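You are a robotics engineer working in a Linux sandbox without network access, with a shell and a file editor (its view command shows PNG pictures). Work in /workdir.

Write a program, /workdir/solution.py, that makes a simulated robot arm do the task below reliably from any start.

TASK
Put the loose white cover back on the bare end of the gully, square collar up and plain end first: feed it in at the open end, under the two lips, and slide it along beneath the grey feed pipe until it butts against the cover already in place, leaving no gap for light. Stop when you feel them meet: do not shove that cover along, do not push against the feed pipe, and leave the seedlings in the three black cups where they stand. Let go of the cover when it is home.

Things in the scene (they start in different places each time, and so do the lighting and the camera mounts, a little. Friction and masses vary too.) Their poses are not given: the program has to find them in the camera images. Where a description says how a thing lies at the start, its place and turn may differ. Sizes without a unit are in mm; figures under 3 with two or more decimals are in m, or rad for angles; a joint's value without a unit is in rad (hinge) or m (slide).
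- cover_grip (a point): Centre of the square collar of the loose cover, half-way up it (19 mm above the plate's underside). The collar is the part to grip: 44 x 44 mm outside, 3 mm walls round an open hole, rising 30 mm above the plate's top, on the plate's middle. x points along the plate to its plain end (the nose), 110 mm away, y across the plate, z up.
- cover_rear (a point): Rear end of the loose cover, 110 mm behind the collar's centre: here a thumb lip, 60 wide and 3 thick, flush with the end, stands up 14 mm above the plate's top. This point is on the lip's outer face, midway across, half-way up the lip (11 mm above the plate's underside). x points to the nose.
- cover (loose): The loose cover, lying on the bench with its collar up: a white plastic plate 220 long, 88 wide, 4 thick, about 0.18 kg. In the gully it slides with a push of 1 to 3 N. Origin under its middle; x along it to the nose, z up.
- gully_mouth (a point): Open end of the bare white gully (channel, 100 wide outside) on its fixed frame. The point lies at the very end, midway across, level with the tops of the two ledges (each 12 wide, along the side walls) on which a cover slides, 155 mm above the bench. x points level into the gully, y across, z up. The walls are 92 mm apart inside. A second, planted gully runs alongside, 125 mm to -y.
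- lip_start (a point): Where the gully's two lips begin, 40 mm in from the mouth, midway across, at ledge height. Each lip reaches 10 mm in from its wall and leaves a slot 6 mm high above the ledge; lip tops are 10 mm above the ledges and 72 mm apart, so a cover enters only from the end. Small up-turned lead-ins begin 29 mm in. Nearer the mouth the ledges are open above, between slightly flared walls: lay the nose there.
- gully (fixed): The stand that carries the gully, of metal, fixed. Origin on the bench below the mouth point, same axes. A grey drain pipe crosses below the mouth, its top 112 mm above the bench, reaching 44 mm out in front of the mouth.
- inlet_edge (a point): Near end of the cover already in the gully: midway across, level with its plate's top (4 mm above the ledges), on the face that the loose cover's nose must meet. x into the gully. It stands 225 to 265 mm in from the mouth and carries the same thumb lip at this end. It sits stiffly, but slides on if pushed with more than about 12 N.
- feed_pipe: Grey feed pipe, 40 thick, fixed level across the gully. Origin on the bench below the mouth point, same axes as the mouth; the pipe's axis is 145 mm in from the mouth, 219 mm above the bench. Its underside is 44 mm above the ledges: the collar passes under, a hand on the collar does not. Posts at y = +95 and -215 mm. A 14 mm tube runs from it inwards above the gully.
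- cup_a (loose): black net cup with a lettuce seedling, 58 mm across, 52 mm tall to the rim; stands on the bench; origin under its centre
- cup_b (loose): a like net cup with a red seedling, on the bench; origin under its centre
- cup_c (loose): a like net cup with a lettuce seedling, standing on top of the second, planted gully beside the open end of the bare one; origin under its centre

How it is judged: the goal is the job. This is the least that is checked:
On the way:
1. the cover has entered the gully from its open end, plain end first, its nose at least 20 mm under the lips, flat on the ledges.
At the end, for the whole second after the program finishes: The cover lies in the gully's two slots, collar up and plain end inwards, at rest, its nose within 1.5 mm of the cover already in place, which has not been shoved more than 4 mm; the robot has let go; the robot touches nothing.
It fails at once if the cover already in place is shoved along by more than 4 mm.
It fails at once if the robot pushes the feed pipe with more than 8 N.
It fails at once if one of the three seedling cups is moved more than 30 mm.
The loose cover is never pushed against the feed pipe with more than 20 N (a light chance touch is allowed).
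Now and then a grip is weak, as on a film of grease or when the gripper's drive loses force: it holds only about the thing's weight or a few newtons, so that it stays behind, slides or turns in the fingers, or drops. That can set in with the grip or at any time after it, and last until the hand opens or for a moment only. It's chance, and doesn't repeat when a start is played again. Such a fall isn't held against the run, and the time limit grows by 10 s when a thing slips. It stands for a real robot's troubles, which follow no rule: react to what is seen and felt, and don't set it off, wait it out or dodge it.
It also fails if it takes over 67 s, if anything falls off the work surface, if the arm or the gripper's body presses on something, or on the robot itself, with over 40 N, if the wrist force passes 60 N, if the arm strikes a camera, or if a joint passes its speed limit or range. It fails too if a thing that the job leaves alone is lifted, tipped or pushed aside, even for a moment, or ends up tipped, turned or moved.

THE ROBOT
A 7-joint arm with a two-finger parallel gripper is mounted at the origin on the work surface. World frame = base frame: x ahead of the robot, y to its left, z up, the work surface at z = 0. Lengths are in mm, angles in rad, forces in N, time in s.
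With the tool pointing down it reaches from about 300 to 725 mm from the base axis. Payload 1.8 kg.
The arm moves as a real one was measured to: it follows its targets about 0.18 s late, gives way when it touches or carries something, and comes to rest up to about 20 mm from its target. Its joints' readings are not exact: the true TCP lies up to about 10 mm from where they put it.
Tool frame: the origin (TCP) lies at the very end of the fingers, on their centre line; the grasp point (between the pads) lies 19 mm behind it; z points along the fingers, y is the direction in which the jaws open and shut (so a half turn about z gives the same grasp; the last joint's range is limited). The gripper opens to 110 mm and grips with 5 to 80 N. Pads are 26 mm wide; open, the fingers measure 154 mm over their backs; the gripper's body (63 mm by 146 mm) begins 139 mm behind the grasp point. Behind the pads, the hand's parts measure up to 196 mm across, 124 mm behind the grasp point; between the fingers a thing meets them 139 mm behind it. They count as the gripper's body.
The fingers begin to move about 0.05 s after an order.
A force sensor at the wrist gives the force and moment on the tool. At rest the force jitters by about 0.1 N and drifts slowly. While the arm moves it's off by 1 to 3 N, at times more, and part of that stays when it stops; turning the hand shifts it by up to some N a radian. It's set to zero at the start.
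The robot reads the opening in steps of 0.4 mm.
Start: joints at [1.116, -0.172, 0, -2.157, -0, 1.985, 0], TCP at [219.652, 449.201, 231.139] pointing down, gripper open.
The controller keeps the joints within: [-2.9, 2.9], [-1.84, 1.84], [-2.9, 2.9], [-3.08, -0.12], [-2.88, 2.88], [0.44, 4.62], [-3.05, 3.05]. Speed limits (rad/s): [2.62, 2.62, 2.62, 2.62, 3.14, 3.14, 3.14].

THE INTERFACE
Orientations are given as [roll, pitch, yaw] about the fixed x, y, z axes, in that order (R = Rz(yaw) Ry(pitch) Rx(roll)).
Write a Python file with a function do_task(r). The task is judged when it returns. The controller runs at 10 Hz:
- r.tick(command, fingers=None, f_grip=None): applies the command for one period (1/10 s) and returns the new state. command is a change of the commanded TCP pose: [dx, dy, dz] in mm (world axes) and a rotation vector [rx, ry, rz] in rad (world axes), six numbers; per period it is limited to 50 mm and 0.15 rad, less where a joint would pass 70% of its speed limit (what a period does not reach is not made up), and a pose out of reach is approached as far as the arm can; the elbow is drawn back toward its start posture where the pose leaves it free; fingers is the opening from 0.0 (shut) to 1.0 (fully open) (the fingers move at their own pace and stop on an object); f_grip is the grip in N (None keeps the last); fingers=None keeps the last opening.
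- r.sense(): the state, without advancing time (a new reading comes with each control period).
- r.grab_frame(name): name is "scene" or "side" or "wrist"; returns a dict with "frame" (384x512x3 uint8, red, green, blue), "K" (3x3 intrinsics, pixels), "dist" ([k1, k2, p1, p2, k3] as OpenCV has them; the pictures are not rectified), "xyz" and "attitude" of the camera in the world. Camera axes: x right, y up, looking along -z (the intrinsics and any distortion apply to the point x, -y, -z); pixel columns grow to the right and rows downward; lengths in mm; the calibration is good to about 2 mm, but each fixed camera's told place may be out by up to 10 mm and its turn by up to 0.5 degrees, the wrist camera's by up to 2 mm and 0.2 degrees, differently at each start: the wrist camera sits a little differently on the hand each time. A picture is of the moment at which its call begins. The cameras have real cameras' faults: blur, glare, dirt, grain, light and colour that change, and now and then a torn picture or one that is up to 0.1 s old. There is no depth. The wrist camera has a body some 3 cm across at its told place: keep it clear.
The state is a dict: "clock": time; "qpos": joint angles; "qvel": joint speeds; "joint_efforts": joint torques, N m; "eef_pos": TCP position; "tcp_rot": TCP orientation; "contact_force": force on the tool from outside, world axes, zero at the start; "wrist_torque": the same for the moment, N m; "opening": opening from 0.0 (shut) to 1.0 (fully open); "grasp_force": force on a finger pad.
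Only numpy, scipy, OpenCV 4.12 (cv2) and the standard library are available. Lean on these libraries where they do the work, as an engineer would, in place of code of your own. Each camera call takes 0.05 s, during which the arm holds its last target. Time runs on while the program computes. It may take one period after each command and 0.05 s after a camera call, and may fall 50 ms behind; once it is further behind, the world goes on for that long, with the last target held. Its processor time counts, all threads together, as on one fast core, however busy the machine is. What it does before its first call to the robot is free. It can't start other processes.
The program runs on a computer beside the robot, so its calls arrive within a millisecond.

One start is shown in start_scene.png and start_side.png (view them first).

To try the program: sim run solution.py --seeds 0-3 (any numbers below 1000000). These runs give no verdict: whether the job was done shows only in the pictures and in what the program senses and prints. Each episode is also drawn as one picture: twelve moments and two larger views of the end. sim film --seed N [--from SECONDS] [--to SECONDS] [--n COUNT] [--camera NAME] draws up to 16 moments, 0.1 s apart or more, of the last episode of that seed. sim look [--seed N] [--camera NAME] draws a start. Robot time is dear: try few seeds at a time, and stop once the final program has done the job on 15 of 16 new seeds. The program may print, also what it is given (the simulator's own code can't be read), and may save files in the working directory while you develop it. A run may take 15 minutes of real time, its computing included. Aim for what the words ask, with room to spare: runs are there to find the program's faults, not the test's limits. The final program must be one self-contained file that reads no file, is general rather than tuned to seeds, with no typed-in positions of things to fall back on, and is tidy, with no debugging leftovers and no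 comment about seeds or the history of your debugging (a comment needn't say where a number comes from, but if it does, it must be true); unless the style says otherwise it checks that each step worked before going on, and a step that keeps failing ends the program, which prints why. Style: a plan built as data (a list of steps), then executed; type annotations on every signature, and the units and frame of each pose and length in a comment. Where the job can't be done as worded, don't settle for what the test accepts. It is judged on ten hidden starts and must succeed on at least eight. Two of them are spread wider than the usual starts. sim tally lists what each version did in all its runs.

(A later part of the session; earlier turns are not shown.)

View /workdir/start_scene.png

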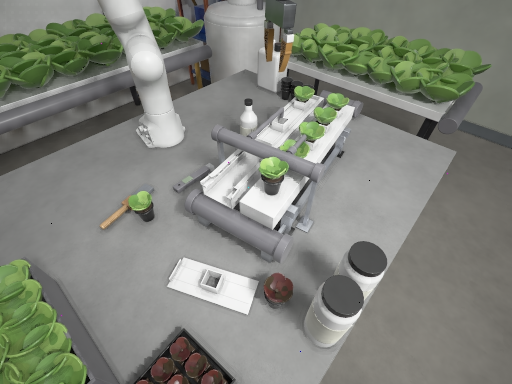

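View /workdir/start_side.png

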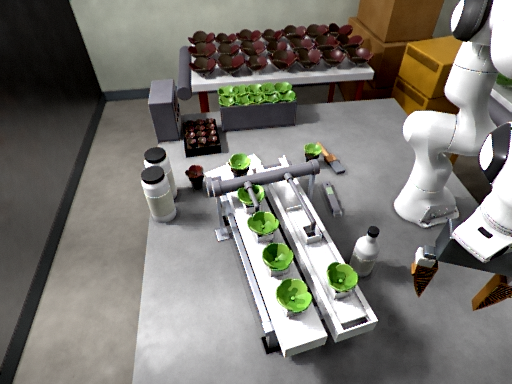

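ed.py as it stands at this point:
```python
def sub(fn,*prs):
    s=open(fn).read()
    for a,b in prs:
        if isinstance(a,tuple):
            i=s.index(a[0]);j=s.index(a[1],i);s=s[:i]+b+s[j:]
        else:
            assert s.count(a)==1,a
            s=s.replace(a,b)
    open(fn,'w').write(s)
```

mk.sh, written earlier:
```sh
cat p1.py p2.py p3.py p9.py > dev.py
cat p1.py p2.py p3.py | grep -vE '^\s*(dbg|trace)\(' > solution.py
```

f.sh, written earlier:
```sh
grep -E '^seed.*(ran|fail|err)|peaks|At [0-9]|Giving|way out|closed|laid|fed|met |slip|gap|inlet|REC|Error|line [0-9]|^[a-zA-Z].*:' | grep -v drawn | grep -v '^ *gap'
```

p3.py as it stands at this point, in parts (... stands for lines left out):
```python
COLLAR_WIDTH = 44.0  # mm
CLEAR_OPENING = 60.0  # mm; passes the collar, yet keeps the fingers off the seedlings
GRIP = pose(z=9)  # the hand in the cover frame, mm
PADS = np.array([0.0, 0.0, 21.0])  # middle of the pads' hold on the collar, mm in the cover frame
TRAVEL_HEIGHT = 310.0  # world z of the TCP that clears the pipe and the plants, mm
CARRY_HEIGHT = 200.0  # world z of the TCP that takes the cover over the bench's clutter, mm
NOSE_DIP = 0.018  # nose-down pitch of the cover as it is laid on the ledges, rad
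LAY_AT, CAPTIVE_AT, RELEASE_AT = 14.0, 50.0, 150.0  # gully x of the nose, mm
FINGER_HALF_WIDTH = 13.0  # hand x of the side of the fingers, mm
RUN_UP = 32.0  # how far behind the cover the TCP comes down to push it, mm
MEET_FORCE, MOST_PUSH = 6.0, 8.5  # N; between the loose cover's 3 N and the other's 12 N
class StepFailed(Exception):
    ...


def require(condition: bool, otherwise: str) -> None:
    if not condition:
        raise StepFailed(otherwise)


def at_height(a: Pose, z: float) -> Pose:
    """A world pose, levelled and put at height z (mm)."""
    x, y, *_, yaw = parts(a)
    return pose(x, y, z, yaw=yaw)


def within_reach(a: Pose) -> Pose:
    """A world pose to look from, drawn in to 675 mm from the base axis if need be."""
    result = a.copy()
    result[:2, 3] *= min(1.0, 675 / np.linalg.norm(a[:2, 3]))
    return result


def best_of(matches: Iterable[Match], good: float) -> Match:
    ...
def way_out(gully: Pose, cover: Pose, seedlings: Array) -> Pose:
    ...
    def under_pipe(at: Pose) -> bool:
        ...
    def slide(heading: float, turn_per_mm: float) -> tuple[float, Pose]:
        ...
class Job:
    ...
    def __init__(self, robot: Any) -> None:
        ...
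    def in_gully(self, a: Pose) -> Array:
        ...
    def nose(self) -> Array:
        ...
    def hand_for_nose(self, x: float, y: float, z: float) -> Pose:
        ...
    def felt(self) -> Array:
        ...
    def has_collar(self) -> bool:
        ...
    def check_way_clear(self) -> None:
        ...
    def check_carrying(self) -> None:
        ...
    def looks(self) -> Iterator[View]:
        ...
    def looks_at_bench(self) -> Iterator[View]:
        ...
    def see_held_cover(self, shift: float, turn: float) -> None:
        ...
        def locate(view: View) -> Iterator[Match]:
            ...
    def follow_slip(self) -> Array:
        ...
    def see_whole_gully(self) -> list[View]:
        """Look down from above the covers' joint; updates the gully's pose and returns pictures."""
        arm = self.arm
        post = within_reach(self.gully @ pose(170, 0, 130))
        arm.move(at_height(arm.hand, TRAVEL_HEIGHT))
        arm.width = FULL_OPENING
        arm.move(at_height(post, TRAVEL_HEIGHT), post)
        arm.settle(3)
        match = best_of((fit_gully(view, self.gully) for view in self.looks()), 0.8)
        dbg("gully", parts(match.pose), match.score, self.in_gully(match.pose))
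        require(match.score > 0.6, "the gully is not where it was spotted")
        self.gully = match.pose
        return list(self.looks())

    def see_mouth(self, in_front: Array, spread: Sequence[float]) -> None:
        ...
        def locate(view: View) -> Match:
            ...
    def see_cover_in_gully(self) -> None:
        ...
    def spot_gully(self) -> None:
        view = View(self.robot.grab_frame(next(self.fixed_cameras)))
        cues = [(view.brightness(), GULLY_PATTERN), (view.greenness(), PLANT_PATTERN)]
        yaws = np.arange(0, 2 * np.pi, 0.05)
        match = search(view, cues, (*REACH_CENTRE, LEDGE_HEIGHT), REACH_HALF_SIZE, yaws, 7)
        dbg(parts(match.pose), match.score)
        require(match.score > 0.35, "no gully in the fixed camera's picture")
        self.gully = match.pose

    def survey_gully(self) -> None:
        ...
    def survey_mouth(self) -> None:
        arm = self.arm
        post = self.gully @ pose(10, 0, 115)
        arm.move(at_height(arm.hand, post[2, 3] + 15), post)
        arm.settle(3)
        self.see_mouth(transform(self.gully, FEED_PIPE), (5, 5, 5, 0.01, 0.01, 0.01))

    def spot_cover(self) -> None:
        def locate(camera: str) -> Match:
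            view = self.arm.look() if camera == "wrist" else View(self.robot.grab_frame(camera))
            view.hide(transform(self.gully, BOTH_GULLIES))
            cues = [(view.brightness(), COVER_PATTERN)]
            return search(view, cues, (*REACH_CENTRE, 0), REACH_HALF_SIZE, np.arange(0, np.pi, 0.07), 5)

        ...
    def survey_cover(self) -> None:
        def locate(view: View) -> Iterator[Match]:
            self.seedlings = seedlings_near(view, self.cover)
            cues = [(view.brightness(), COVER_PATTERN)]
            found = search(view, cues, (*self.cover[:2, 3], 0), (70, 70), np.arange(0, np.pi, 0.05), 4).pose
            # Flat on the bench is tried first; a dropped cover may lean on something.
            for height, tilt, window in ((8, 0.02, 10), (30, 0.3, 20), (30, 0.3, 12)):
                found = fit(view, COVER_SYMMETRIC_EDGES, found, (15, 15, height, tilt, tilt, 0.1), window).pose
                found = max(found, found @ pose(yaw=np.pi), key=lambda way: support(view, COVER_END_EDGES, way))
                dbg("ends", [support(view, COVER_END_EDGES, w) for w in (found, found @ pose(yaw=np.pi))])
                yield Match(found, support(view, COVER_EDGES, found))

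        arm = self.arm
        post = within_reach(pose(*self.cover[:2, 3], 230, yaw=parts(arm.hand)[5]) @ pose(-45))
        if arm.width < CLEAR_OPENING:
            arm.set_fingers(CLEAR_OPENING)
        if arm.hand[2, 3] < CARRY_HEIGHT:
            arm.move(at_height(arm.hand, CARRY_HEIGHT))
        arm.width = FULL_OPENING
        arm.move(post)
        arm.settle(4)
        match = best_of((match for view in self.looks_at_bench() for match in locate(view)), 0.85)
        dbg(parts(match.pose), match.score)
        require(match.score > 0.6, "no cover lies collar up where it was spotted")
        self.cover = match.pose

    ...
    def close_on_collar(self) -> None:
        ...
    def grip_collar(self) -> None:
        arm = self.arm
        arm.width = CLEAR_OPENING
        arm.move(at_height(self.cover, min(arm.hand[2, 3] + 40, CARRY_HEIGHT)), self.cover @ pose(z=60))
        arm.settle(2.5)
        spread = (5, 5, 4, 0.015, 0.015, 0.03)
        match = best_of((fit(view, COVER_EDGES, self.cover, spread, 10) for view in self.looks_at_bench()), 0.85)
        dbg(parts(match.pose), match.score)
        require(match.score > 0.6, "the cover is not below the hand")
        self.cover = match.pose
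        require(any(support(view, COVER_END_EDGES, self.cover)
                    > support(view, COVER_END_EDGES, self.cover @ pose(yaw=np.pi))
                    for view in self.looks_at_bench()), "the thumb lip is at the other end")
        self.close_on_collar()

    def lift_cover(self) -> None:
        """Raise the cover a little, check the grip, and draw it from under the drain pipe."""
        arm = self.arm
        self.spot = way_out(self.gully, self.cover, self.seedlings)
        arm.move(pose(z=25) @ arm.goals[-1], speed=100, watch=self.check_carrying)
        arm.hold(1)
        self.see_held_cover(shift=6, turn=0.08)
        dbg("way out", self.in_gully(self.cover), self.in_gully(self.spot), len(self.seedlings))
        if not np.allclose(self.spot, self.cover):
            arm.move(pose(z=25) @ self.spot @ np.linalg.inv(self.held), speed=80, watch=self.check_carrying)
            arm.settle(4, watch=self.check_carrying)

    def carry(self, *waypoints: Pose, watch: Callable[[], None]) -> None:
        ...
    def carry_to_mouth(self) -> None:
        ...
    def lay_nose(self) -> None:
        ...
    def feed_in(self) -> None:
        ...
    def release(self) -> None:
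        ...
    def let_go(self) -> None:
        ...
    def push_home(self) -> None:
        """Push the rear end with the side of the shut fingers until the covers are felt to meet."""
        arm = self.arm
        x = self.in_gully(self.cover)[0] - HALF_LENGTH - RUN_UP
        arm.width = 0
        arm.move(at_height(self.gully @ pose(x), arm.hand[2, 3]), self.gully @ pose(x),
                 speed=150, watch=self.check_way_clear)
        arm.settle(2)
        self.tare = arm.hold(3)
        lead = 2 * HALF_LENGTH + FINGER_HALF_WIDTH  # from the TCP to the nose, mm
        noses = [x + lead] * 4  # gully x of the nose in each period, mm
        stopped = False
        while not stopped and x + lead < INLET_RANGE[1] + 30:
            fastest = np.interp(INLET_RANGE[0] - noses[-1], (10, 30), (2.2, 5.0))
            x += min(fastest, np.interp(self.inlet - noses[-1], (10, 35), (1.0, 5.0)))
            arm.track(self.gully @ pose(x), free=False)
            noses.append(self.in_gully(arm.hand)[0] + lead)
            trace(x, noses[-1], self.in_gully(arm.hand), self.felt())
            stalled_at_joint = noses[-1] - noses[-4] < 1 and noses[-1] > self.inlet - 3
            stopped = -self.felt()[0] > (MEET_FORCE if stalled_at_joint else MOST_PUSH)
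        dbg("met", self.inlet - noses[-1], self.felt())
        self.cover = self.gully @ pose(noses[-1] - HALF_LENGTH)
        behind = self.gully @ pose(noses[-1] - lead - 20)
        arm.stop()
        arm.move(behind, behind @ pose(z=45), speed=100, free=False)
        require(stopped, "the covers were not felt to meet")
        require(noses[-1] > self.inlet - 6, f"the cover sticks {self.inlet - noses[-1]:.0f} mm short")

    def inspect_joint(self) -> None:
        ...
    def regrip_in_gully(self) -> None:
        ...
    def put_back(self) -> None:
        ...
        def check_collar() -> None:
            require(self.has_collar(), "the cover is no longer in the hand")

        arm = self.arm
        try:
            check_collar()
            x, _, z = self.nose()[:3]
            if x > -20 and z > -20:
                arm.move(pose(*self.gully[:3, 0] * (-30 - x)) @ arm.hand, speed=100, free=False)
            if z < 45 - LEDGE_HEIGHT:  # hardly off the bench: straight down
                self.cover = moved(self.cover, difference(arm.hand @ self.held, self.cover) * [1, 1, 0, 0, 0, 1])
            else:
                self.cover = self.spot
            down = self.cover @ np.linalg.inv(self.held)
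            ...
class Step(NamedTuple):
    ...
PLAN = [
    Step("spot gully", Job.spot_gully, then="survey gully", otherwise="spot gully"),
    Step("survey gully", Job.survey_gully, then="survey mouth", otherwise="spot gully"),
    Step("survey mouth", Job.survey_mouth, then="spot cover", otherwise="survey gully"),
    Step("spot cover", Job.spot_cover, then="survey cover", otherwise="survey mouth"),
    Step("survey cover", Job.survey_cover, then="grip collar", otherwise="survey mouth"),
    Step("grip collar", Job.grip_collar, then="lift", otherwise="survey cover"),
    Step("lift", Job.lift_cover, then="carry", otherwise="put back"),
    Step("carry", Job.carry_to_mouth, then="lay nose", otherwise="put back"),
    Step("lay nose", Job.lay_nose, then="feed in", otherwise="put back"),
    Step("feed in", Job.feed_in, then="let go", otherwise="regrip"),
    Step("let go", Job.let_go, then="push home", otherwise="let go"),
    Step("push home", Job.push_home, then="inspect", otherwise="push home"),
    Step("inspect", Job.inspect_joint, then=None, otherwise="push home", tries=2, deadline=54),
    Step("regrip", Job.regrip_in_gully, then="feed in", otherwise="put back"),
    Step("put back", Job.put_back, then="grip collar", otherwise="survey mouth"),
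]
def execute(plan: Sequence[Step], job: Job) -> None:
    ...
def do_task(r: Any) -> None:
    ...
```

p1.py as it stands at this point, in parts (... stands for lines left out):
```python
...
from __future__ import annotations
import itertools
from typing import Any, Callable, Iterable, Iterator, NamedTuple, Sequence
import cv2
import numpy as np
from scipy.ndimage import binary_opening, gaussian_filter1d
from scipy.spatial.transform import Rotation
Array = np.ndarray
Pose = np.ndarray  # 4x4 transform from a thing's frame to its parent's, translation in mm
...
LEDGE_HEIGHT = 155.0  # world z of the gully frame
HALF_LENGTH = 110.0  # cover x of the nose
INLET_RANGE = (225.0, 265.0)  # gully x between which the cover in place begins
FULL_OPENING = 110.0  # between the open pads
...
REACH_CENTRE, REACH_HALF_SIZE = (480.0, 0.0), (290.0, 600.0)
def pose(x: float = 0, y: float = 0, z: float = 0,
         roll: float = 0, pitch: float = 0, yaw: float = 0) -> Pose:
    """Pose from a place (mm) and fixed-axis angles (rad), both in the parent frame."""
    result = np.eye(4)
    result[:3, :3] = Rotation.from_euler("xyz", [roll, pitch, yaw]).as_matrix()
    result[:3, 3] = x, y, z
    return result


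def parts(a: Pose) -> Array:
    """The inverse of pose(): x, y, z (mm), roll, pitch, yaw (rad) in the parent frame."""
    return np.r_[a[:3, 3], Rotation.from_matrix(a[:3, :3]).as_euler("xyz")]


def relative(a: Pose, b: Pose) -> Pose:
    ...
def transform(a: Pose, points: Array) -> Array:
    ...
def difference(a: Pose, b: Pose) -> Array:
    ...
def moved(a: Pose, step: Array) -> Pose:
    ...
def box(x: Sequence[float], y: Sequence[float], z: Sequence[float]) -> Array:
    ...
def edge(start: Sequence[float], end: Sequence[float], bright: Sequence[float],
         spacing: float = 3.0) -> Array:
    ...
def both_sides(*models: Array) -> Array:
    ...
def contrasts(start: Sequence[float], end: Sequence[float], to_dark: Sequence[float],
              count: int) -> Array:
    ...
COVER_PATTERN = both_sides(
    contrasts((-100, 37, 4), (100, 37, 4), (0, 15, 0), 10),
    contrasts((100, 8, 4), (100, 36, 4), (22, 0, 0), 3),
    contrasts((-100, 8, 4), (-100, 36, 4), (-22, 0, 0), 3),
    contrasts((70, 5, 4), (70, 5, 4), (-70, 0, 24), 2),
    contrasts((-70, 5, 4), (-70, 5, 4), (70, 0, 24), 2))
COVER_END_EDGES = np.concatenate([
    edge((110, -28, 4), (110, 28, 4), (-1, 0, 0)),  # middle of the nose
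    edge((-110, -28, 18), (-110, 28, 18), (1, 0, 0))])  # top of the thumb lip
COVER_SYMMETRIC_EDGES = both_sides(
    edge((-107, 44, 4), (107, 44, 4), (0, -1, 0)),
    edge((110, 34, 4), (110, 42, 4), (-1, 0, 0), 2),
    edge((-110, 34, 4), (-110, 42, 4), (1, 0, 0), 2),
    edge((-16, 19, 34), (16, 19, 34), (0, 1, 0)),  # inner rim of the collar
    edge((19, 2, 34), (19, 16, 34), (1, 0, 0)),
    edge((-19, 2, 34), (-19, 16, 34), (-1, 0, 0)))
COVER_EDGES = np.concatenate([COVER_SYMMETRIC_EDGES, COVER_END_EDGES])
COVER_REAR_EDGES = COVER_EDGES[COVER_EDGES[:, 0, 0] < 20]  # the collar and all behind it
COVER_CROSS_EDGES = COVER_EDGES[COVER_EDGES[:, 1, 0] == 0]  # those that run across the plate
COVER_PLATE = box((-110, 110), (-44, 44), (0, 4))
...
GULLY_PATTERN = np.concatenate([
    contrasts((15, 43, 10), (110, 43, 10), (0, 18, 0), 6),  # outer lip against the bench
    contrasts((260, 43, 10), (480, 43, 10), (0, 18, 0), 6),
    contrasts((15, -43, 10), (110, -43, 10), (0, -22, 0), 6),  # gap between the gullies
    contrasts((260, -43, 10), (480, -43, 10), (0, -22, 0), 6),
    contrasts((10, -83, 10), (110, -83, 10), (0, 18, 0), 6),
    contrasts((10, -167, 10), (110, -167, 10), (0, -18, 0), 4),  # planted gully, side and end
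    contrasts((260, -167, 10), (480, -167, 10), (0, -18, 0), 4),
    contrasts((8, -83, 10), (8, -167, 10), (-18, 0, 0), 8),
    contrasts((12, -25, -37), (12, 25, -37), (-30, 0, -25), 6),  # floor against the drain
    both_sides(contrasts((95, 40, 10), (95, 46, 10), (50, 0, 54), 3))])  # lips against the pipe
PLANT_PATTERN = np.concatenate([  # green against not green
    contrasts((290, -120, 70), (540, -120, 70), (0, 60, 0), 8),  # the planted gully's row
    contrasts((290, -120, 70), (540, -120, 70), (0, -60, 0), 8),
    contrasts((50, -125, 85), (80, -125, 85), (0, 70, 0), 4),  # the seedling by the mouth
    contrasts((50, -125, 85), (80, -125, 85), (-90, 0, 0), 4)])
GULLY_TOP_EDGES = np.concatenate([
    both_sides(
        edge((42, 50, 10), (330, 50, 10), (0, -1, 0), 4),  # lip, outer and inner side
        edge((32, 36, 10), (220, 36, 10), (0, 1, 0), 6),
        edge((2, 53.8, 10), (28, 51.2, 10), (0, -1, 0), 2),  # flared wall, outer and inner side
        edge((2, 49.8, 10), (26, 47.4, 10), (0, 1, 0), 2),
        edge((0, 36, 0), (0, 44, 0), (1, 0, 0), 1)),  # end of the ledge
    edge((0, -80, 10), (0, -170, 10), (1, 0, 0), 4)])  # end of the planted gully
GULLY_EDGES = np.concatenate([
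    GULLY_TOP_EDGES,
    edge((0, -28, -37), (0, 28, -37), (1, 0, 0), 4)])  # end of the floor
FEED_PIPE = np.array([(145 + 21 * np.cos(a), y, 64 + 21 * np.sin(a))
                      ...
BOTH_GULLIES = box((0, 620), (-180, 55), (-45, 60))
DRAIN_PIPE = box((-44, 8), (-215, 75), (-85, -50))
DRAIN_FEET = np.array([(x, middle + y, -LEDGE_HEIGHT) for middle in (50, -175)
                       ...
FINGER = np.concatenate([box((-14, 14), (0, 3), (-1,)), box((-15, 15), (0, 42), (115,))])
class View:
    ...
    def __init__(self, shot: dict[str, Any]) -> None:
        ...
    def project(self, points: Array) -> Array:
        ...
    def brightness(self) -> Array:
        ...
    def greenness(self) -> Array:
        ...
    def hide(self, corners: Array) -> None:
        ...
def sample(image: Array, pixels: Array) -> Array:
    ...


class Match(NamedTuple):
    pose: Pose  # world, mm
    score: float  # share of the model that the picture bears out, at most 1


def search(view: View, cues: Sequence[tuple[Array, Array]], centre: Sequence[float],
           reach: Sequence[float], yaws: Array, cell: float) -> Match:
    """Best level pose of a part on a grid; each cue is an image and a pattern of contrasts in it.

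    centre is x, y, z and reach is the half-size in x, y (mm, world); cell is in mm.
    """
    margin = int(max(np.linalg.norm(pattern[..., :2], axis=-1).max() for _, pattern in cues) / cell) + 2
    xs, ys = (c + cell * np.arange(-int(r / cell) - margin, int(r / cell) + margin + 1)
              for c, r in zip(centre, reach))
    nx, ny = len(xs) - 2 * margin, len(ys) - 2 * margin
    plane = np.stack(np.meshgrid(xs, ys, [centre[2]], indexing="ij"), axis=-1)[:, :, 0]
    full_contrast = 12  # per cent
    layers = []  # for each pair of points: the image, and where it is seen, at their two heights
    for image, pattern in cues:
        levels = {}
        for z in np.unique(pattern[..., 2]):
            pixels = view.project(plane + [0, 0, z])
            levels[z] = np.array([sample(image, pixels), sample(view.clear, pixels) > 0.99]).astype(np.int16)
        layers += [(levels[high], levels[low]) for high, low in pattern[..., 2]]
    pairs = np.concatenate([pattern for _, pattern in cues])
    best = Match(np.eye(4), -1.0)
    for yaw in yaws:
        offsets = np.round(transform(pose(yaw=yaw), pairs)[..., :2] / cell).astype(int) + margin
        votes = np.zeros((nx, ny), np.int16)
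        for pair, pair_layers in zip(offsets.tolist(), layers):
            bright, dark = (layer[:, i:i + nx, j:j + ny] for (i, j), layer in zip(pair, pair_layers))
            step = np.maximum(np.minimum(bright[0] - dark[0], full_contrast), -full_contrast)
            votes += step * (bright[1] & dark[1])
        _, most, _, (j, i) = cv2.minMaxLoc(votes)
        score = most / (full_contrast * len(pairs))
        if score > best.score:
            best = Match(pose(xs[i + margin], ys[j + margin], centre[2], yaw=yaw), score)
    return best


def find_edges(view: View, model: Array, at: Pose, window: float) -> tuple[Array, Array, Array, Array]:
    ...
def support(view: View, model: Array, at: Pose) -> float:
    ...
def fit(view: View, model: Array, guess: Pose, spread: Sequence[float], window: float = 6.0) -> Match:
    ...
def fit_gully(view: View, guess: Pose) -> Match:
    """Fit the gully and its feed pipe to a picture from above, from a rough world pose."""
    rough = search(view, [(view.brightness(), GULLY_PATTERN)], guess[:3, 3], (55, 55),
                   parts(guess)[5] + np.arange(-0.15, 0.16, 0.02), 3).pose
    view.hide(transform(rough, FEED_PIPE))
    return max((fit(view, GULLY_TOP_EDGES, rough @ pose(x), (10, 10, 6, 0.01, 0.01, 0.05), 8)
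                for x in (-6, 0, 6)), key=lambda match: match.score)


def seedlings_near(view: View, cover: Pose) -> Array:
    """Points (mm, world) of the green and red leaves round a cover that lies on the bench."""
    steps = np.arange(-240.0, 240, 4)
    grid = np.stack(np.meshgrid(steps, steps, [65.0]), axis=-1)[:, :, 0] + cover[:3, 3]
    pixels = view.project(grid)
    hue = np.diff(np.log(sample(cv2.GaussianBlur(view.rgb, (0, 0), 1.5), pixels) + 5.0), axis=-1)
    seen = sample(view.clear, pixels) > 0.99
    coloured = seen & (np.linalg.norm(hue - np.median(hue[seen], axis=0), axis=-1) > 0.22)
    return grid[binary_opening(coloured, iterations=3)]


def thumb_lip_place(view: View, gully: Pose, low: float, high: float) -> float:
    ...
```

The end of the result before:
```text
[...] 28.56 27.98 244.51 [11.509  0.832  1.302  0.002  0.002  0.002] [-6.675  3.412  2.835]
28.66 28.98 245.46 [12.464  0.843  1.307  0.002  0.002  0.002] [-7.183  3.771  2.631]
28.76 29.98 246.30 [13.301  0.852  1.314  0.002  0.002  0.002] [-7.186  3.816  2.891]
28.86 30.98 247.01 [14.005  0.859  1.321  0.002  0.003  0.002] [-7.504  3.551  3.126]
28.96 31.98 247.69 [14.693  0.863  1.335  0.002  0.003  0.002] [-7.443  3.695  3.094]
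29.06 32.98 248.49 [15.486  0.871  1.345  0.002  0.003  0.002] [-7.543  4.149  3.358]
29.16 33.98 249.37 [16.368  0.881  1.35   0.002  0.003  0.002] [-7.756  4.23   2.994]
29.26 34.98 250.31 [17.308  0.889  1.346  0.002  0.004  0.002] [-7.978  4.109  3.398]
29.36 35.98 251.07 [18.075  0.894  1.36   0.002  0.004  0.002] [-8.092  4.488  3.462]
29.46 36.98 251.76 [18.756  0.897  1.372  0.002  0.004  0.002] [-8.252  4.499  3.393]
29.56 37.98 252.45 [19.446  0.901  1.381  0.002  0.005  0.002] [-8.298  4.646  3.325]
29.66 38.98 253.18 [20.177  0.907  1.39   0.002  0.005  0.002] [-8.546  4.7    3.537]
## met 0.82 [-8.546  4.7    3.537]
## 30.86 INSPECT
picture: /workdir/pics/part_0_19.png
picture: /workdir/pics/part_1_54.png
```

```bash
cd /workdir; python3 - <<'E'
from ed import sub
sub('p3.py',
("        stopped = False\n","        aside = np.zeros(2)  # gully y, z by which the hand gives way, so as not to wedge the cover, mm\n        stopped = False\n"),
("            arm.track(self.gully @ pose(x), free=False)\n","            aside = np.clip(aside + np.clip(0.25 * self.felt()[1:], -0.5, 0.5), -6, 6)\n            arm.track(self.gully @ pose(x, *aside), free=False)\n"),
("trace(x, noses[-1], self.in_gully","trace(x, aside, noses[-1], self.in_gully"))
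E
sh mk.sh; sim run dev.py --seeds 19,22 | tee last.txt | sh f.sh;  for n in 2313 5382; do sed -n '/PUSH HOME/,/INSPECT/p' d/r$n.txt | awk 'NR%2' | head -40; done
```

View /workdir/pics/part_1_54.png

```text
seed 19: ran (37.18 s, 0.33 s of it while the program computed)
  peaks (forces smoothed over 0.04 s; joint_speed as a share of its limit): {'wrist_N': 6.28, 'joint_speed': 0.35}
        inlet 237.75
        closed [ 0.504  0.207  8.362  0.    -0.002  0.001] [-0.056  0.438 -2.644] 41.70 39.99 -1.75
        way out [-253.436 -128.566 -157.302    0.002    0.01    -0.312] [-253.436 -128.566 -157.302    0.002    0.01    -0.312] 725
        laid [14.276  0.281 -0.64  -0.004  0.018 -0.   ] [-0.106  0.004  1.619]
        fed [143.921   1.158   0.258  -0.003   0.017   0.006] [ 0.344 -0.279  0.574]
        met -3.38 [-6.117 -0.233 -0.51 ]
    The covers have met; the gap worked out from the rear end is 0.0 mm.
    REC 2313
seed 22: ran (35.0 s, 0.45 s of it while the program computed)
  peaks (forces smoothed over 0.04 s; joint_speed as a share of its limit): {'wrist_N': 6.34, 'joint_speed': 0.47}
        inlet 254.25
        closed [ 1.037  0.05   8.027  0.    -0.003 -0.001] [ 0.099 -0.281  0.269] 41.70 40.00 -2.78
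        way out [-185.861  133.535 -155.016    0.007    0.005    0.753] [-185.861  133.535 -155.016    0.007    0.005    0.753] 267
        laid [13.782  0.213  0.396 -0.003  0.019  0.001] [-0.607  0.642  1.22 ]
        fed [144.245   1.062   1.289  -0.002   0.012   0.002] [-0.095 -0.175  1.019]
        met -1.33 [-6.63   0.248 -0.129]
    The covers have met; the gap worked out from the rear end is 0.0 mm.
    REC 5382
## 25.93 PUSH HOME
27.68 -98.64 [-0.058 -0.049] 125.75 [-107.248   -0.69     1.035    0.001    0.001    0.001] [-0.542  0.107 -0.036]
27.88 -88.64 [-0.01  -0.096] 135.50 [-97.495  -1.125   0.632   0.001  -0.      0.009] [-0.412  0.257 -0.032]
28.07 -78.64 [-0.042 -0.089] 145.11 [-87.889  -0.789   0.718   0.002   0.002   0.01 ] [-1.08   0.011 -0.466]
28.27 -68.64 [ 0.013 -0.276] 151.43 [-81.574  -0.386   0.79    0.001   0.005   0.009] [-1.845  0.313 -0.04 ]
28.48 -58.64 [ 0.154 -0.362] 159.38 [-73.622   0.043   0.832   0.001   0.006   0.007] [-2.008  0.221  0.028]
28.68 -48.64 [ 0.176 -0.408] 169.09 [-63.905   0.313   0.871   0.001   0.006   0.007] [-2.245  0.243 -0.275]
28.88 -38.64 [ 0.224 -0.551] 179.10 [-53.9     0.501   0.911   0.002   0.007   0.007] [-1.575  0.702  0.31 ]
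29.07 -28.64 [ 0.36  -0.494] 188.77 [-44.226   0.709   0.953   0.002   0.008   0.007] [-1.999  0.247  0.06 ]
29.27 -18.64 [ 0.634 -0.483] 198.46 [-34.543   0.923   0.994   0.002   0.008   0.007] [-2.161  1.012  0.105]
29.48 -10.29 [ 1.016 -0.438] 208.20 [-24.795   1.194   1.037   0.002   0.008   0.007] [-1.795  0.404  0.059]
29.68 -4.65 [ 1.233 -0.414] 216.84 [-16.159   1.384   1.063   0.002   0.009   0.008] [-1.929  0.323 -0.019]
29.88 -0.25 [ 1.399 -0.381] 221.80 [-11.196   1.481   1.081   0.002   0.009   0.007] [-2.425  0.665  0.284]
30.07 3.40 [ 1.703 -0.278] 225.13 [-7.869  1.583  1.101  0.002  0.009  0.007] [-2.473  0.206  0.447]
30.27 5.90 [ 1.807 -0.145] 229.15 [-3.85   1.654  1.112  0.002  0.009  0.007] [-2.033  0.635  0.371]
30.48 7.90 [2.154 0.056] 231.60 [-1.405  1.74   1.13   0.001  0.009  0.007] [-2.014  0.168 -0.064]
30.68 9.90 [ 2.289 -0.043] 234.68 [1.677 1.777 1.124 0.001 0.008 0.007] [-2.403  0.698  0.693]
30.88 11.90 [2.551 0.123] 236.60 [3.6   1.89  1.149 0.001 0.009 0.007] [-1.822  0.008 -0.449]
31.07 13.90 [ 2.652 -0.039] 239.32 [6.319 1.965 1.142 0.001 0.008 0.007] [-1.753  0.271 -0.338]
31.27 15.90 [ 2.784 -0.11 ] 241.03 [8.025 1.987 1.167 0.001 0.008 0.007] [-4.445  0.299 -0.362]
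31.48 17.90 [ 2.834 -0.288] 241.00 [7.999 2.004 1.156 0.001 0.009 0.005] [-4.221  0.175 -0.107]
31.68 19.90 [ 2.937 -0.283] 241.09 [8.088 2.039 1.166 0.    0.009 0.004] [-5.312 -0.227 -0.308]
## met -3.38 [-6.117 -0.233 -0.51 ]
## 23.29 PUSH HOME
24.94 -98.65 [0.017 0.07 ] 125.66 [-107.342   -0.824    0.947    0.001   -0.       0.002] [-0.791 -0.27   0.069]
25.14 -88.65 [0.012 0.243] 134.76 [-98.237  -0.948   0.722   0.     -0.002   0.008] [0.164 0.287 0.197]
25.34 -78.65 [0.125 0.329] 145.09 [-87.906  -0.78    0.936   0.001  -0.003   0.009] [-1.812 -0.193 -0.26 ]
25.54 -68.65 [0.11  0.223] 151.71 [-81.293  -0.809   0.971  -0.001  -0.003   0.006] [-1.527 -0.202  0.104]
25.74 -58.65 [0.21  0.172] 160.89 [-72.108  -0.614   1.014  -0.001  -0.004   0.005] [-2.208 -0.062 -0.392]
25.94 -48.65 [0.236 0.061] 171.66 [-61.335  -0.461   1.047  -0.001  -0.005   0.005] [-2.427  0.325 -0.461]
26.14 -38.65 [ 0.377 -0.095] 181.62 [-51.384  -0.376   1.093  -0.001  -0.005   0.005] [-2.153  0.199  0.366]
26.34 -28.65 [0.488 0.14 ] 191.44 [-41.562  -0.12    1.144  -0.001  -0.006   0.004] [-1.737 -0.256 -0.331]
26.54 -18.87 [ 0.391 -0.017] 201.57 [-31.435   0.109   1.196   0.     -0.005   0.005] [-2.283  0.262 -0.145]
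26.74 -11.33 [0.44  0.085] 210.20 [-22.797   0.271   1.264   0.     -0.004   0.005] [-2.404 -0.137  0.476]
26.94 -6.13 [0.518 0.352] 216.89 [-16.108   0.358   1.315   0.001  -0.003   0.005] [-2.925  1.012  0.666]
27.14 -1.73 [0.933 0.564] 221.38 [-11.62    0.536   1.364   0.001  -0.003   0.005] [-2.215  0.296  0.149]
27.34 2.67 [1.091 0.672] 226.50 [-6.503  0.664  1.387  0.001 -0.003  0.005] [-2.668  0.131  0.341]
27.54 7.07 [1.224 0.805] 230.70 [-2.298  0.761  1.417  0.001 -0.003  0.005] [-2.748  0.508  0.21 ]
27.74 11.47 [1.353 0.926] 235.59 [ 2.585  0.877  1.452  0.001 -0.003  0.005] [-2.249 -0.075 -0.305]
27.94 15.65 [1.486 0.883] 239.98 [ 6.98   0.928  1.466  0.002 -0.003  0.005] [-3.044  0.309  0.427]
28.14 18.74 [1.621 0.919] 244.11 [11.106  1.024  1.502  0.002 -0.003  0.005] [-2.37   0.288  0.498]
28.34 20.76 [1.808 1.257] 247.41 [14.413  1.093  1.53   0.002 -0.003  0.005] [-2.024  0.394  0.098]
28.54 22.76 [1.984 1.13 ] 250.20 [17.197  1.145  1.545  0.002 -0.003  0.006] [-2.009  0.09   0.191]
28.74 24.76 [2.06  1.235] 252.22 [19.222  1.181  1.559  0.002 -0.003  0.006] [-2.132  0.21  -0.194]
28.94 26.76 [2.038 1.122] 254.51 [21.51   1.247  1.569  0.001 -0.003  0.006] [-2.036 -0.289  0.159]
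29.14 28.76 [1.98  1.258] 255.32 [22.323  1.235  1.586  0.001 -0.002  0.005] [-3.     0.167  0.126]
29.34 30.76 [2.042 1.306] 255.39 [22.389  1.253  1.603  0.001 -0.001  0.004] [-3.842  0.105  0.152]
29.54 32.76 [2.131 1.373] 255.46 [22.458  1.238  1.648  0.001  0.001  0.004] [-4.968  0.289  0.112]
29.74 34.76 [2.177 1.305] 255.55 [22.549  1.265  1.659  0.001  0.002  0.003] [-5.91  -0.064 -0.175]
## met -1.33 [-6.63   0.248 -0.129]
```

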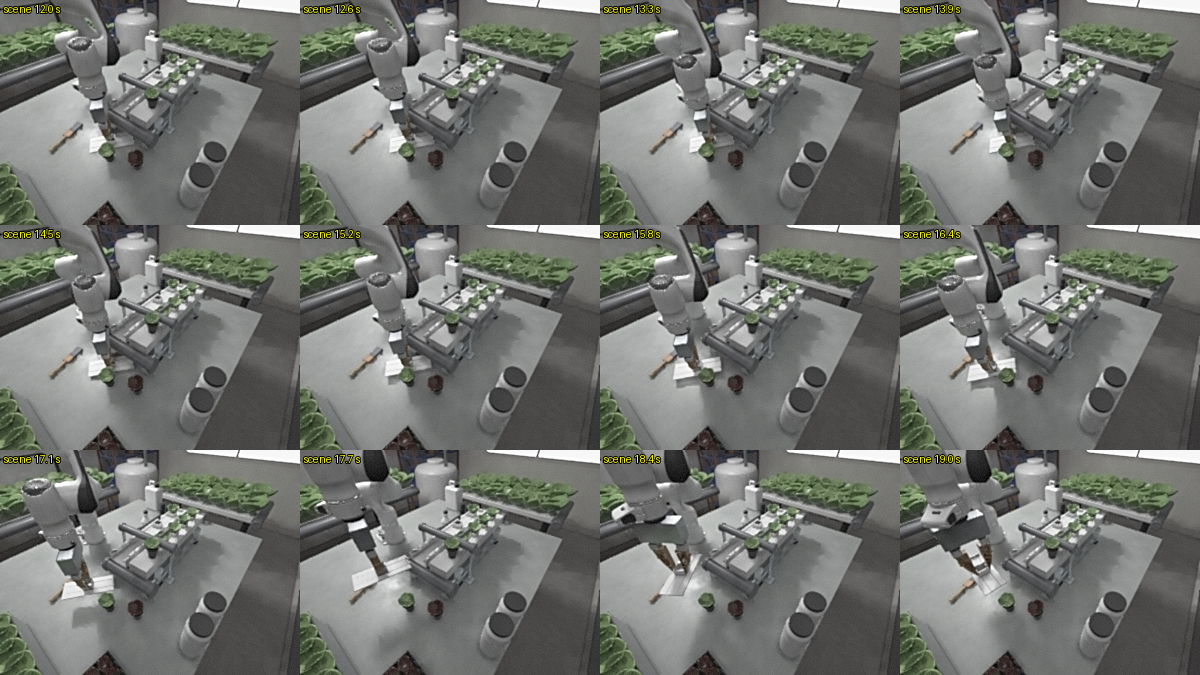

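```bash
cd /workdir; mkinj(){ cat dev.py > inj_$1.py; cat >> inj_$1.py <<E

import sys
_cnt=[0]
_tick=Wrap.tick
def _t(s,c,f,g):
    fr=sys._getframe();names=[]
    while fr: names.append(fr.f_code.co_name);fr=fr.f_back
    if '$2' in names or _cnt[0]>=$3: _cnt[0]+=1
    if $3<=_cnt[0]<$3+4: f=0.44
    return _tick(s,c,f,g)
Wrap.tick=_t
E
}
mkinj a carry_to_mouth 14; mkinj b feed_in 20; mkinj c lay_nose 22
sim run inj_a.py --seeds 10 | tee a.txt | sh f.sh; sim run inj_b.py --seeds 14 | tee b.txt | sh f.sh; sim run inj_c.py --seeds 23 | tee c.txt| sh f.sh; grep -h drawn a.txt b.txt c.txt
```

```text
seed 10: ran (47.56 s, 0.31 s of it while the program computed)
  peaks (forces smoothed over 0.04 s; joint_speed as a share of its limit): {'wrist_N': 6.13, 'joint_speed': 0.38}
        inlet 246.25
        closed [ 0.141  0.137  8.941 -0.001 -0.001  0.003] [-0.586 -0.043  0.409] 41.70 40.00 -2.42
        way out [-258.519   54.436 -155.876    0.002    0.011    0.389] [-258.519   54.436 -155.876    0.002    0.011    0.389] 265
    At 14.4 s, 'carry' failed: the grip has gone weak.
    At 15.6 s, 'put back' failed: the cover is no longer in the hand.
        closed [-0.242  0.715  8.554  0.002  0.001  0.   ] [-0.367 -0.329 -1.627] 41.70 39.99 -1.93
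        way out [-151.769    4.393 -155.985   -0.003    0.002    0.133] [-171.147    9.341 -155.985   -0.003    0.002    0.133] 360
        laid [14.119 -0.071  0.876 -0.001  0.018  0.003] [-0.286  0.558  1.274]
        fed [145.794   2.431   2.204  -0.006   0.015   0.002] [0.057 0.247 0.956]
        met -1.54 [-6.325 -0.282  0.385]
    The covers have met; the gap worked out from the rear end is 0.8 mm.
    REC 8633
seed 14: ran (44.56 s, 0.46 s of it while the program computed)
  peaks (forces smoothed over 0.04 s; joint_speed as a share of its limit): {'wrist_N': 6.06, 'joint_speed': 0.44}
        inlet 252.00
        closed [-0.844  0.738  7.578  0.003  0.002  0.001] [-0.213  0.421  0.442] 41.70 40.00 -0.62
        way out [-210.159   45.525 -156.664   -0.005   -0.008   -1.478] [-210.159   45.525 -156.664   -0.005   -0.008   -1.478] 190
        laid [13.714 -0.011  0.788 -0.003  0.019 -0.001] [0.069 0.356 1.047]
        slip [-5.577  0.202 -4.637] 0.85
    At 23.3 s, 'feed in' failed: the cover slips in the fingers.
        closed [-0.531 -0.149  8.001  0.004  0.    -0.001] [-0.779 -0.199 -0.092] 41.70 39.98 -1.82
        slip [ 0.453 -0.327 -0.198] 0.85
        slip [ 0.617 -0.314  0.041] 0.85
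        slip [ 0.599 -0.312  0.051] 0.92
        fed [150.274   1.505   3.344   0.004  -0.005   0.003] [-0.854  0.318  1.192]
        met -0.85 [-6.134  0.089  0.064]
    The covers have met; the gap worked out from the rear end is 0.8 mm.
    REC 2799
seed 23: ran (38.08 s, 0.42 s of it while the program computed)
  peaks (forces smoothed over 0.04 s; joint_speed as a share of its limit): {'wrist_N': 3.37, 'joint_speed': 0.44}
        inlet 253.00
        closed [-0.224 -0.606  9.314 -0.002  0.002 -0.001] [-2.094  0.316  1.833] 41.70 39.99 2.29
        way out [-173.998   -7.374 -155.781    0.006   -0.002    2.095] [-173.998   -7.374 -155.781    0.006   -0.002    2.095] 461
        laid [13.527 -1.525  2.393 -0.007  0.019  0.001] [-0.02  -0.22   1.936]
        slip [-12.27   -0.01    7.794] 0.50
    At 22.4 s, 'feed in' failed: the collar has left the fingers.
    At 24.1 s, 'regrip' failed: the cover does not lie in the gully.
    At 24.6 s, 'put back' failed: the cover is no longer in the hand.
    At 28.4 s, 'survey cover' failed: no cover lies collar up where it was spotted.
    At 32.5 s, 'survey cover' failed: no cover lies collar up where it was spotted.
    At 36.5 s, 'survey cover' failed: no cover lies collar up where it was spotted.
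    Giving up: no tries or no time left for 'survey cover'.
    REC 8239
seed 10 drawn, picture: /workdir/pics/film_22_10.png
seed 14 drawn, picture: /workdir/pics/film_23_14.png
seed 23 drawn, picture: /workdir/pics/film_24_23.png
```

```bash
cd /workdir; sed -n '/PUT BACK/,$p' c.txt | grep -v ends | head -20; python3 -c "
import pickle,util,cv2,numpy as np
R=pickle.load(open('d/r8239.pkl','rb'))
F=R['frames'];pick=[next(x for x in F if x[1]>t and x[0]==n) for t,n in [(23.5,'wrist'),(25,'scene'),(25,'wrist'),(27.8,'wrist')]]
cv2.imwrite('m2.png',util.grid([util.up(f,1.6) for n,t,f in pick],2))"
```

View /workdir/m2.png

```text
        24.32 PUT BACK
    At 24.6 s, 'put back' failed: the cover is no longer in the hand.
        24.72 SURVEY MOUTH
        mouth 0.81 [-0.557  1.313  1.567 -0.003 -0.002 -0.003]
        26.52 SPOT COVER
        [ 495.   -145.      0.      0.      0.      1.82] 0.85
        26.52 SURVEY COVER
        [ 470.438 -202.192  -63.085    0.597    0.056    2.397] 0.20
    At 28.4 s, 'survey cover' failed: no cover lies collar up where it was spotted.
        28.67 SURVEY MOUTH
        mouth 0.80 [ 0.496 -0.13   0.022  0.001  0.001  0.001]
        30.57 SPOT COVER
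        [ 495.   -145.      0.      0.      0.      1.82] 0.85
        30.57 SURVEY COVER
        [ 470.839 -201.872  -73.262   -0.545   -0.091   -0.759] 0.19
    At 32.5 s, 'survey cover' failed: no cover lies collar up where it was spotted.
        32.77 SURVEY MOUTH
        mouth 0.82 [-0.439  0.03  -0.222 -0.001 -0.    -0.001]
        34.67 SPOT COVER
        [ 495.   -145.      0.      0.      0.      1.82] 0.85
```

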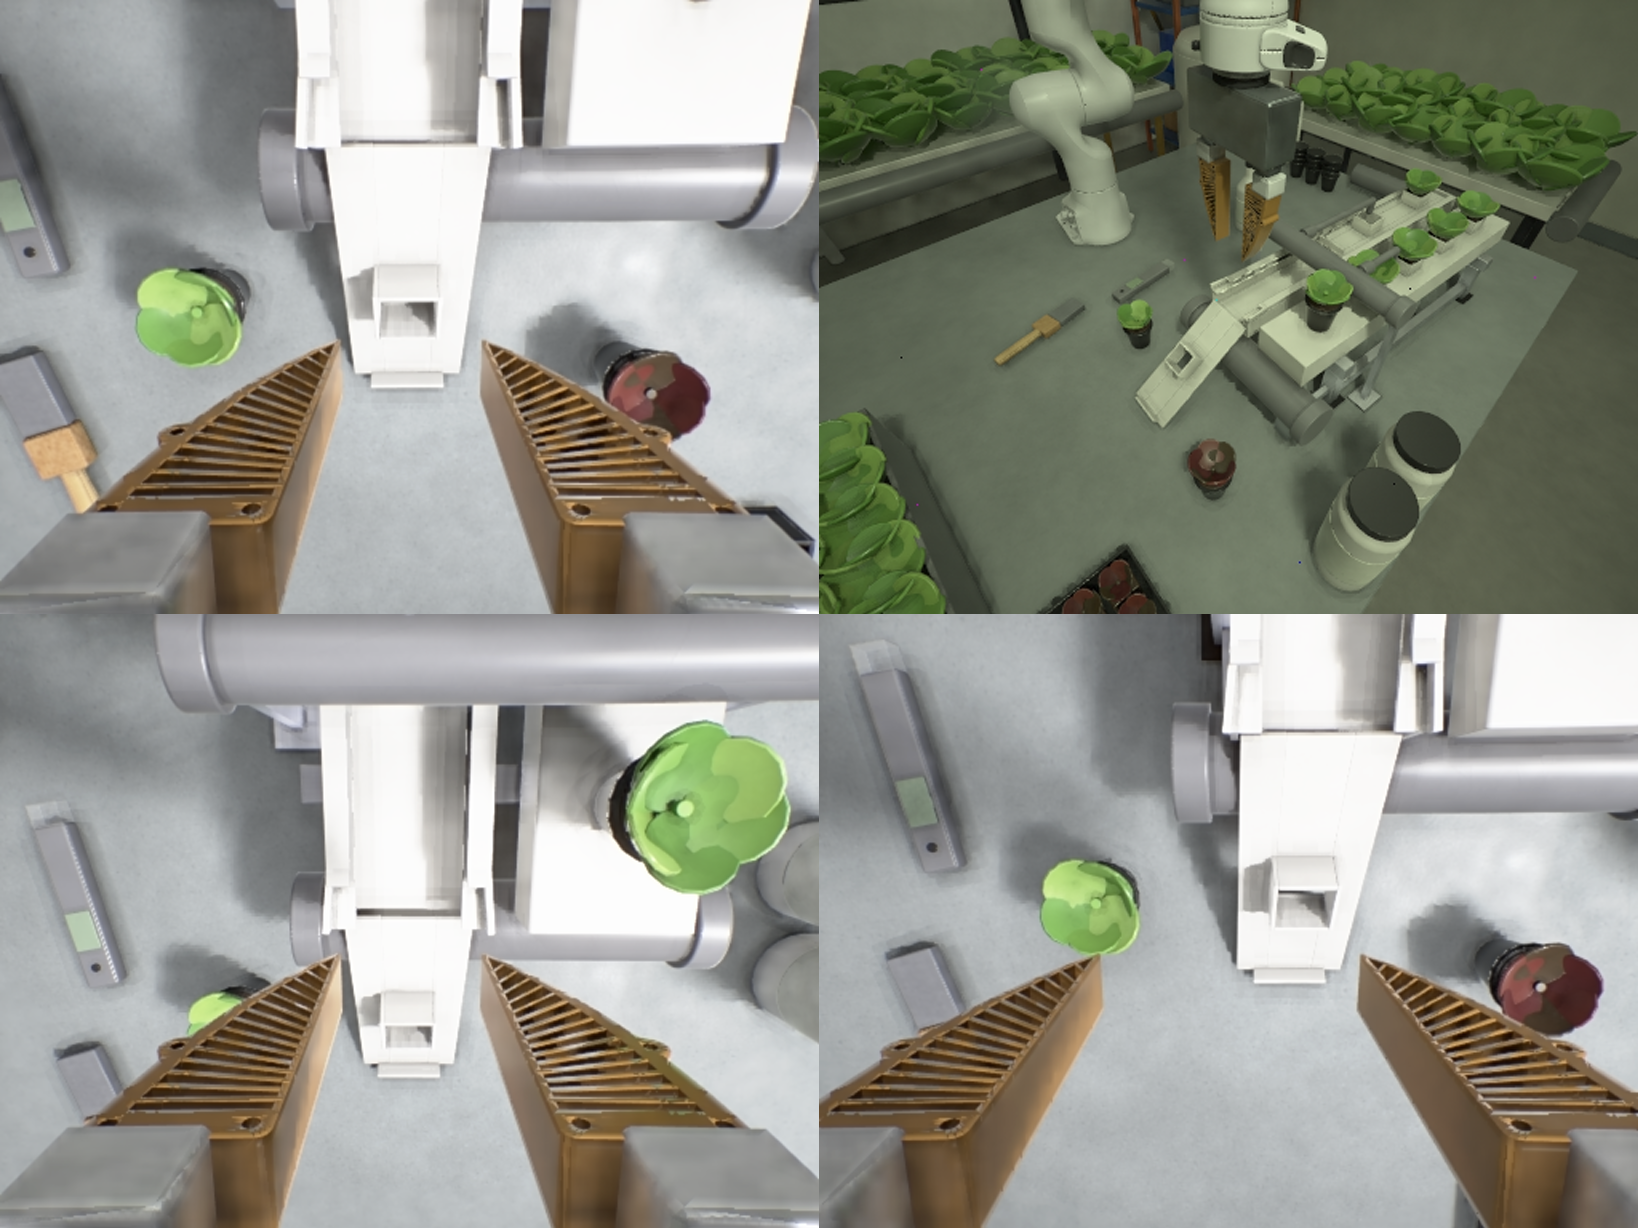

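```bash
cd /workdir; python3 - <<'E'
from ed import sub
sub('p1.py',
("cues: Sequence[tuple[Array, Array]], centre: Sequence[float],","cues: Sequence[tuple[Array, Array]], plane: Pose,"),
("Best level pose of a part on a grid; each cue is an image and a pattern of contrasts in it.","Best world pose of a part on a plane; a cue is an image and a pattern of contrasts in it."),
("centre is x, y, z and reach is the half-size in x, y (mm, world); cell is in mm.","The grid has cells of `cell` mm and goes `reach` mm each way along the x and y axes\n    of `plane`, a world pose; yaws (rad) are about its z axis."),
(("    xs, ys = (c + cell","    full_contrast"),'''    xs, ys = (cell * np.arange(-int(r / cell) - margin, int(r / cell) + margin + 1) for r in reach)
    nx, ny = len(xs) - 2 * margin, len(ys) - 2 * margin
    grid = np.stack(np.meshgrid(xs, ys, [0.0], indexing="ij"), axis=-1)[:, :, 0]
'''),
("view.project(plane + [0, 0, z])","view.project(transform(plane @ pose(z=z), grid))"),
("Match(pose(xs[i + margin], ys[j + margin], centre[2], yaw=yaw), score)","Match(plane @ pose(xs[i + margin], ys[j + margin], yaw=yaw), score)"),
(("    rough = search(view, [(view.brightness(), GULLY_PATTERN)]","    view.hide(transform(rough"),'''    cues = [(view.brightness(), GULLY_PATTERN)]
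    rough = search(view, cues, at_height(guess, guess[2, 3]), (55, 55), np.arange(-0.15, 0.16, 0.02), 3).pose
'''),
("def box(",'''def at_height(a: Pose, z: float) -> Pose:
    """A world pose, levelled and put at height z (mm)."""
    x, y, *_, yaw = parts(a)
    return pose(x, y, z, yaw=yaw)


def box('''),
("def seedlings_near(",'''def fit_cover(view: View, place: Array, gully: Pose) -> Iterator[Match]:
    """Fits of the loose cover near a place (x, y in mm, world), the likeliest lie first.

    It lies flat on the bench unless it was dropped; then it may lean on something low,
    or on the drain pipe.
    """
    cues = [(view.brightness(), COVER_PATTERN)]
    _, across, _ = transform(np.linalg.inv(gully), np.r_[place, 0])
    ramps = [gully @ pose(-19, across, -68, pitch=-slope) @ pose(-70, 0, 25) for slope in (0.7, 0.55, 0.85)]
    for plane in [pose(*place), *ramps]:
        found = search(view, cues, plane, (70, 70), np.arange(0, np.pi, 0.05), 4).pose
        for height, tilt, window in ((8, 0.02, 10), (30, 0.3, 20), (30, 0.3, 12)):
            spread = (15, 15, height, tilt, tilt, 0.1)
            found = fit(view, COVER_SYMMETRIC_EDGES, found, spread, window).pose
            found = max(found, found @ HALF_TURN, key=lambda way: support(view, COVER_END_EDGES, way))
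            yield Match(found, support(view, COVER_EDGES, found))


def seedlings_near('''),
("def parts(","HALF_TURN = pose(yaw=np.pi)  # end for end, in a part's own frame\n\n\ndef parts("))
sub('p3.py',
(("def at_height(","def within_reach"),""),
("(*REACH_CENTRE, LEDGE_HEIGHT), REACH","pose(*REACH_CENTRE, LEDGE_HEIGHT), REACH"),
("(*REACH_CENTRE, 0), REACH","pose(*REACH_CENTRE), REACH"),
(("            cues = [(view.brightness(), COVER_PATTERN)]\n            found = search(view, cues, (*self.cover","\n        arm = self.arm\n        post = within_reach(pose(*self.cover"),"            return fit_cover(view, self.cover[:2, 3], self.gully)\n"),
("for view in self.looks_at_bench() for match in locate(view)), 0.85)","for view in self.looks_at_bench() for match in locate(view)), 0.8)"),
("self.cover @ pose(yaw=np.pi))","self.cover @ HALF_TURN)"),
("arm.move(pose(z=25) @ arm.goals[-1], speed","arm.move(arm.goals[-1] @ pose(z=25), speed"),
("                self.cover = self.spot\n","                self.cover = at_height(self.spot, self.gully[2, 3] - LEDGE_HEIGHT)\n"),
)
E
sh mk.sh; for k in c; do (cat dev.py; sed -n '/^import sys/,$p' inj_$k.py) > t.py; mv t.py inj_$k.py; done; sim run inj_c.py --seeds 23,24 | tee c.txt| sh f.sh;  sed -n '/PUT BACK/,/FEED/p' c.txt; grep drawn c.txt
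```

```text
seed 23: ran (57.98 s, 0.43 s of it while the program computed)
  peaks (forces smoothed over 0.04 s; joint_speed as a share of its limit): {'wrist_N': 6.53, 'joint_speed': 0.44}
        inlet 252.75
        closed [-0.41  -0.678  9.371 -0.002  0.002 -0.002] [-1.772  0.351  1.203] 41.70 39.98 2.29
        way out [-173.95    -7.312 -155.755    0.004   -0.002    2.095] [-173.95    -7.312 -155.755    0.004   -0.002    2.095] 471
        laid [13.535 -1.44   2.534 -0.007  0.019  0.001] [0.042 0.358 1.943]
        slip [-13.163  -0.069   9.281] 0.49
    At 22.5 s, 'feed in' failed: the collar has left the fingers.
    At 24.2 s, 'regrip' failed: the cover does not lie in the gully.
    At 24.7 s, 'put back' failed: the cover is no longer in the hand.
        closed [ 0.59   0.092  9.715  0.    -0.002  0.003] [ 0.344  0.192 -1.404] 41.70 39.99 -2.33
        way out [-90.581   4.957 -92.996   0.023  -0.613  -0.006] [-149.116  -49.574  -92.996    0.023   -0.613   -0.006] 405
        laid [13.324  0.013  0.796 -0.003  0.019  0.001] [-0.374  0.843  1.309]
        fed [150.243   1.827   1.687  -0.002   0.011   0.001] [-0.221 -0.289  0.787]
        met -1.01 [-6.495  0.127  0.006]
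    The covers have met; the gap worked out from the rear end is 0.8 mm.
    REC 8239
seed 24: ran (54.06 s, 0.31 s of it while the program computed)
  peaks (forces smoothed over 0.04 s; joint_speed as a share of its limit): {'wrist_N': 6.09, 'joint_speed': 0.45}
        inlet 247.75
        closed [-0.243  0.025  9.702  0.     0.     0.002] [-0.016  0.079 -0.643] 41.70 39.99 -0.70
        way out [-278.796   37.904 -156.656   -0.008   -0.009   -1.318] [-278.796   37.904 -156.656   -0.008   -0.009   -1.318] 269
    At 20.4 s, 'lay nose' failed: the collar has left the fingers.
    At 21.0 s, 'put back' failed: the cover is no longer in the hand.
        closed [ 0.795  0.119  8.823  0.002 -0.     0.003] [-0.068 -0.162  0.069] 41.70 40.00 -2.18
        way out [-93.143  -0.856 -93.812   0.016  -0.604  -0.004] [-151.277  -15.7    -93.812    0.016   -0.604   -0.004] 258
        laid [13.97  -0.072  1.61  -0.     0.02  -0.004] [-0.406  0.617  1.514]
        fed [148.76    2.642   3.067   0.001   0.002   0.006] [-0.115 -0.043  0.009]
        met -1.13 [-6.066  0.427  0.081]
    The covers have met; the gap worked out from the rear end is -0.5 mm.
    REC 8889
        24.41 PUT BACK
    At 24.7 s, 'put back' failed: the cover is no longer in the hand.
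        24.81 SURVEY MOUTH
        mouth 0.87 [ 0.324  1.18   1.113 -0.002 -0.006 -0.002]
        26.61 SPOT COVER
        [ 495.   -145.      0.      0.      0.      1.82] 0.85
        26.61 SURVEY COVER
        [ 541.741 -173.31    74.252   -0.026   -0.617    1.449] 0.98
        28.01 GRIP COLLAR
        [ 536.183 -172.98    68.424    0.005   -0.613    1.434] 0.90
        closed [ 0.59   0.092  9.715  0.    -0.002  0.003] [ 0.344  0.192 -1.404] 41.70 39.99 -2.33
        31.92 LIFT
        held [ -0.475   0.035 -10.675   0.003   0.005  -0.003] 0.82
        way out [-90.581   4.957 -92.996   0.023  -0.613  -0.006] [-149.116  -49.574  -92.996    0.023   -0.613   -0.006] 405
        34.37 CARRY
        held [ -0.654  -0.107 -11.015   0.003   0.008  -0.001] 0.92
        mouth 0.79 [ 0.463 -1.661 -1.592 -0.     0.     0.003]
        36.47 LAY NOSE
        held [ -0.769  -0.148 -10.975   0.002   0.006  -0.   ] 0.92
        mouth 1.00 [ 0.469  0.497 -0.017 -0.    -0.     0.001]
        laid [13.324  0.013  0.796 -0.003  0.019  0.001] [-0.374  0.843  1.309]
        39.07 FEED IN
        20.50 PUT BACK
    At 21.0 s, 'put back' failed: the cover is no longer in the hand.
        21.10 SURVEY MOUTH
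        mouth 0.89 [ 0.733  1.392  1.351 -0.    -0.001 -0.002]
        22.80 SPOT COVER
        [605.   -55.     0.     0.     0.     1.82] 0.88
        22.80 SURVEY COVER
        [635.843 -80.695  70.814  -0.01   -0.595   1.579] 0.90
        24.30 GRIP COLLAR
        [631.173 -81.069  66.702   0.011  -0.599   1.568] 0.89
        closed [ 0.795  0.119  8.823  0.002 -0.     0.003] [-0.068 -0.162  0.069] 41.70 40.00 -2.18
        28.51 LIFT
        held [-0.355  1.807 -9.596 -0.001  0.002  0.002] 0.75
        way out [-93.143  -0.856 -93.812   0.016  -0.604  -0.004] [-151.277  -15.7    -93.812    0.016   -0.604   -0.004] 258
        30.71 CARRY
        held [-0.503  1.794 -9.721 -0.     0.001  0.002] 0.90
        mouth 0.78 [ 0.127 -2.005 -1.731 -0.     0.     0.001]
        32.71 LAY NOSE
        held [-0.191  1.816 -9.424 -0.     0.002  0.002] 0.75
        mouth 0.92 [-0.905  0.649  0.206 -0.    -0.     0.   ]
        laid [13.97  -0.072  1.61  -0.     0.02  -0.004] [-0.406  0.617  1.514]
        35.71 FEED IN
seed 23 drawn, picture: /workdir/pics/film_26_23.png
seed 24 drawn, picture: /workdir/pics/film_26_24.png
```

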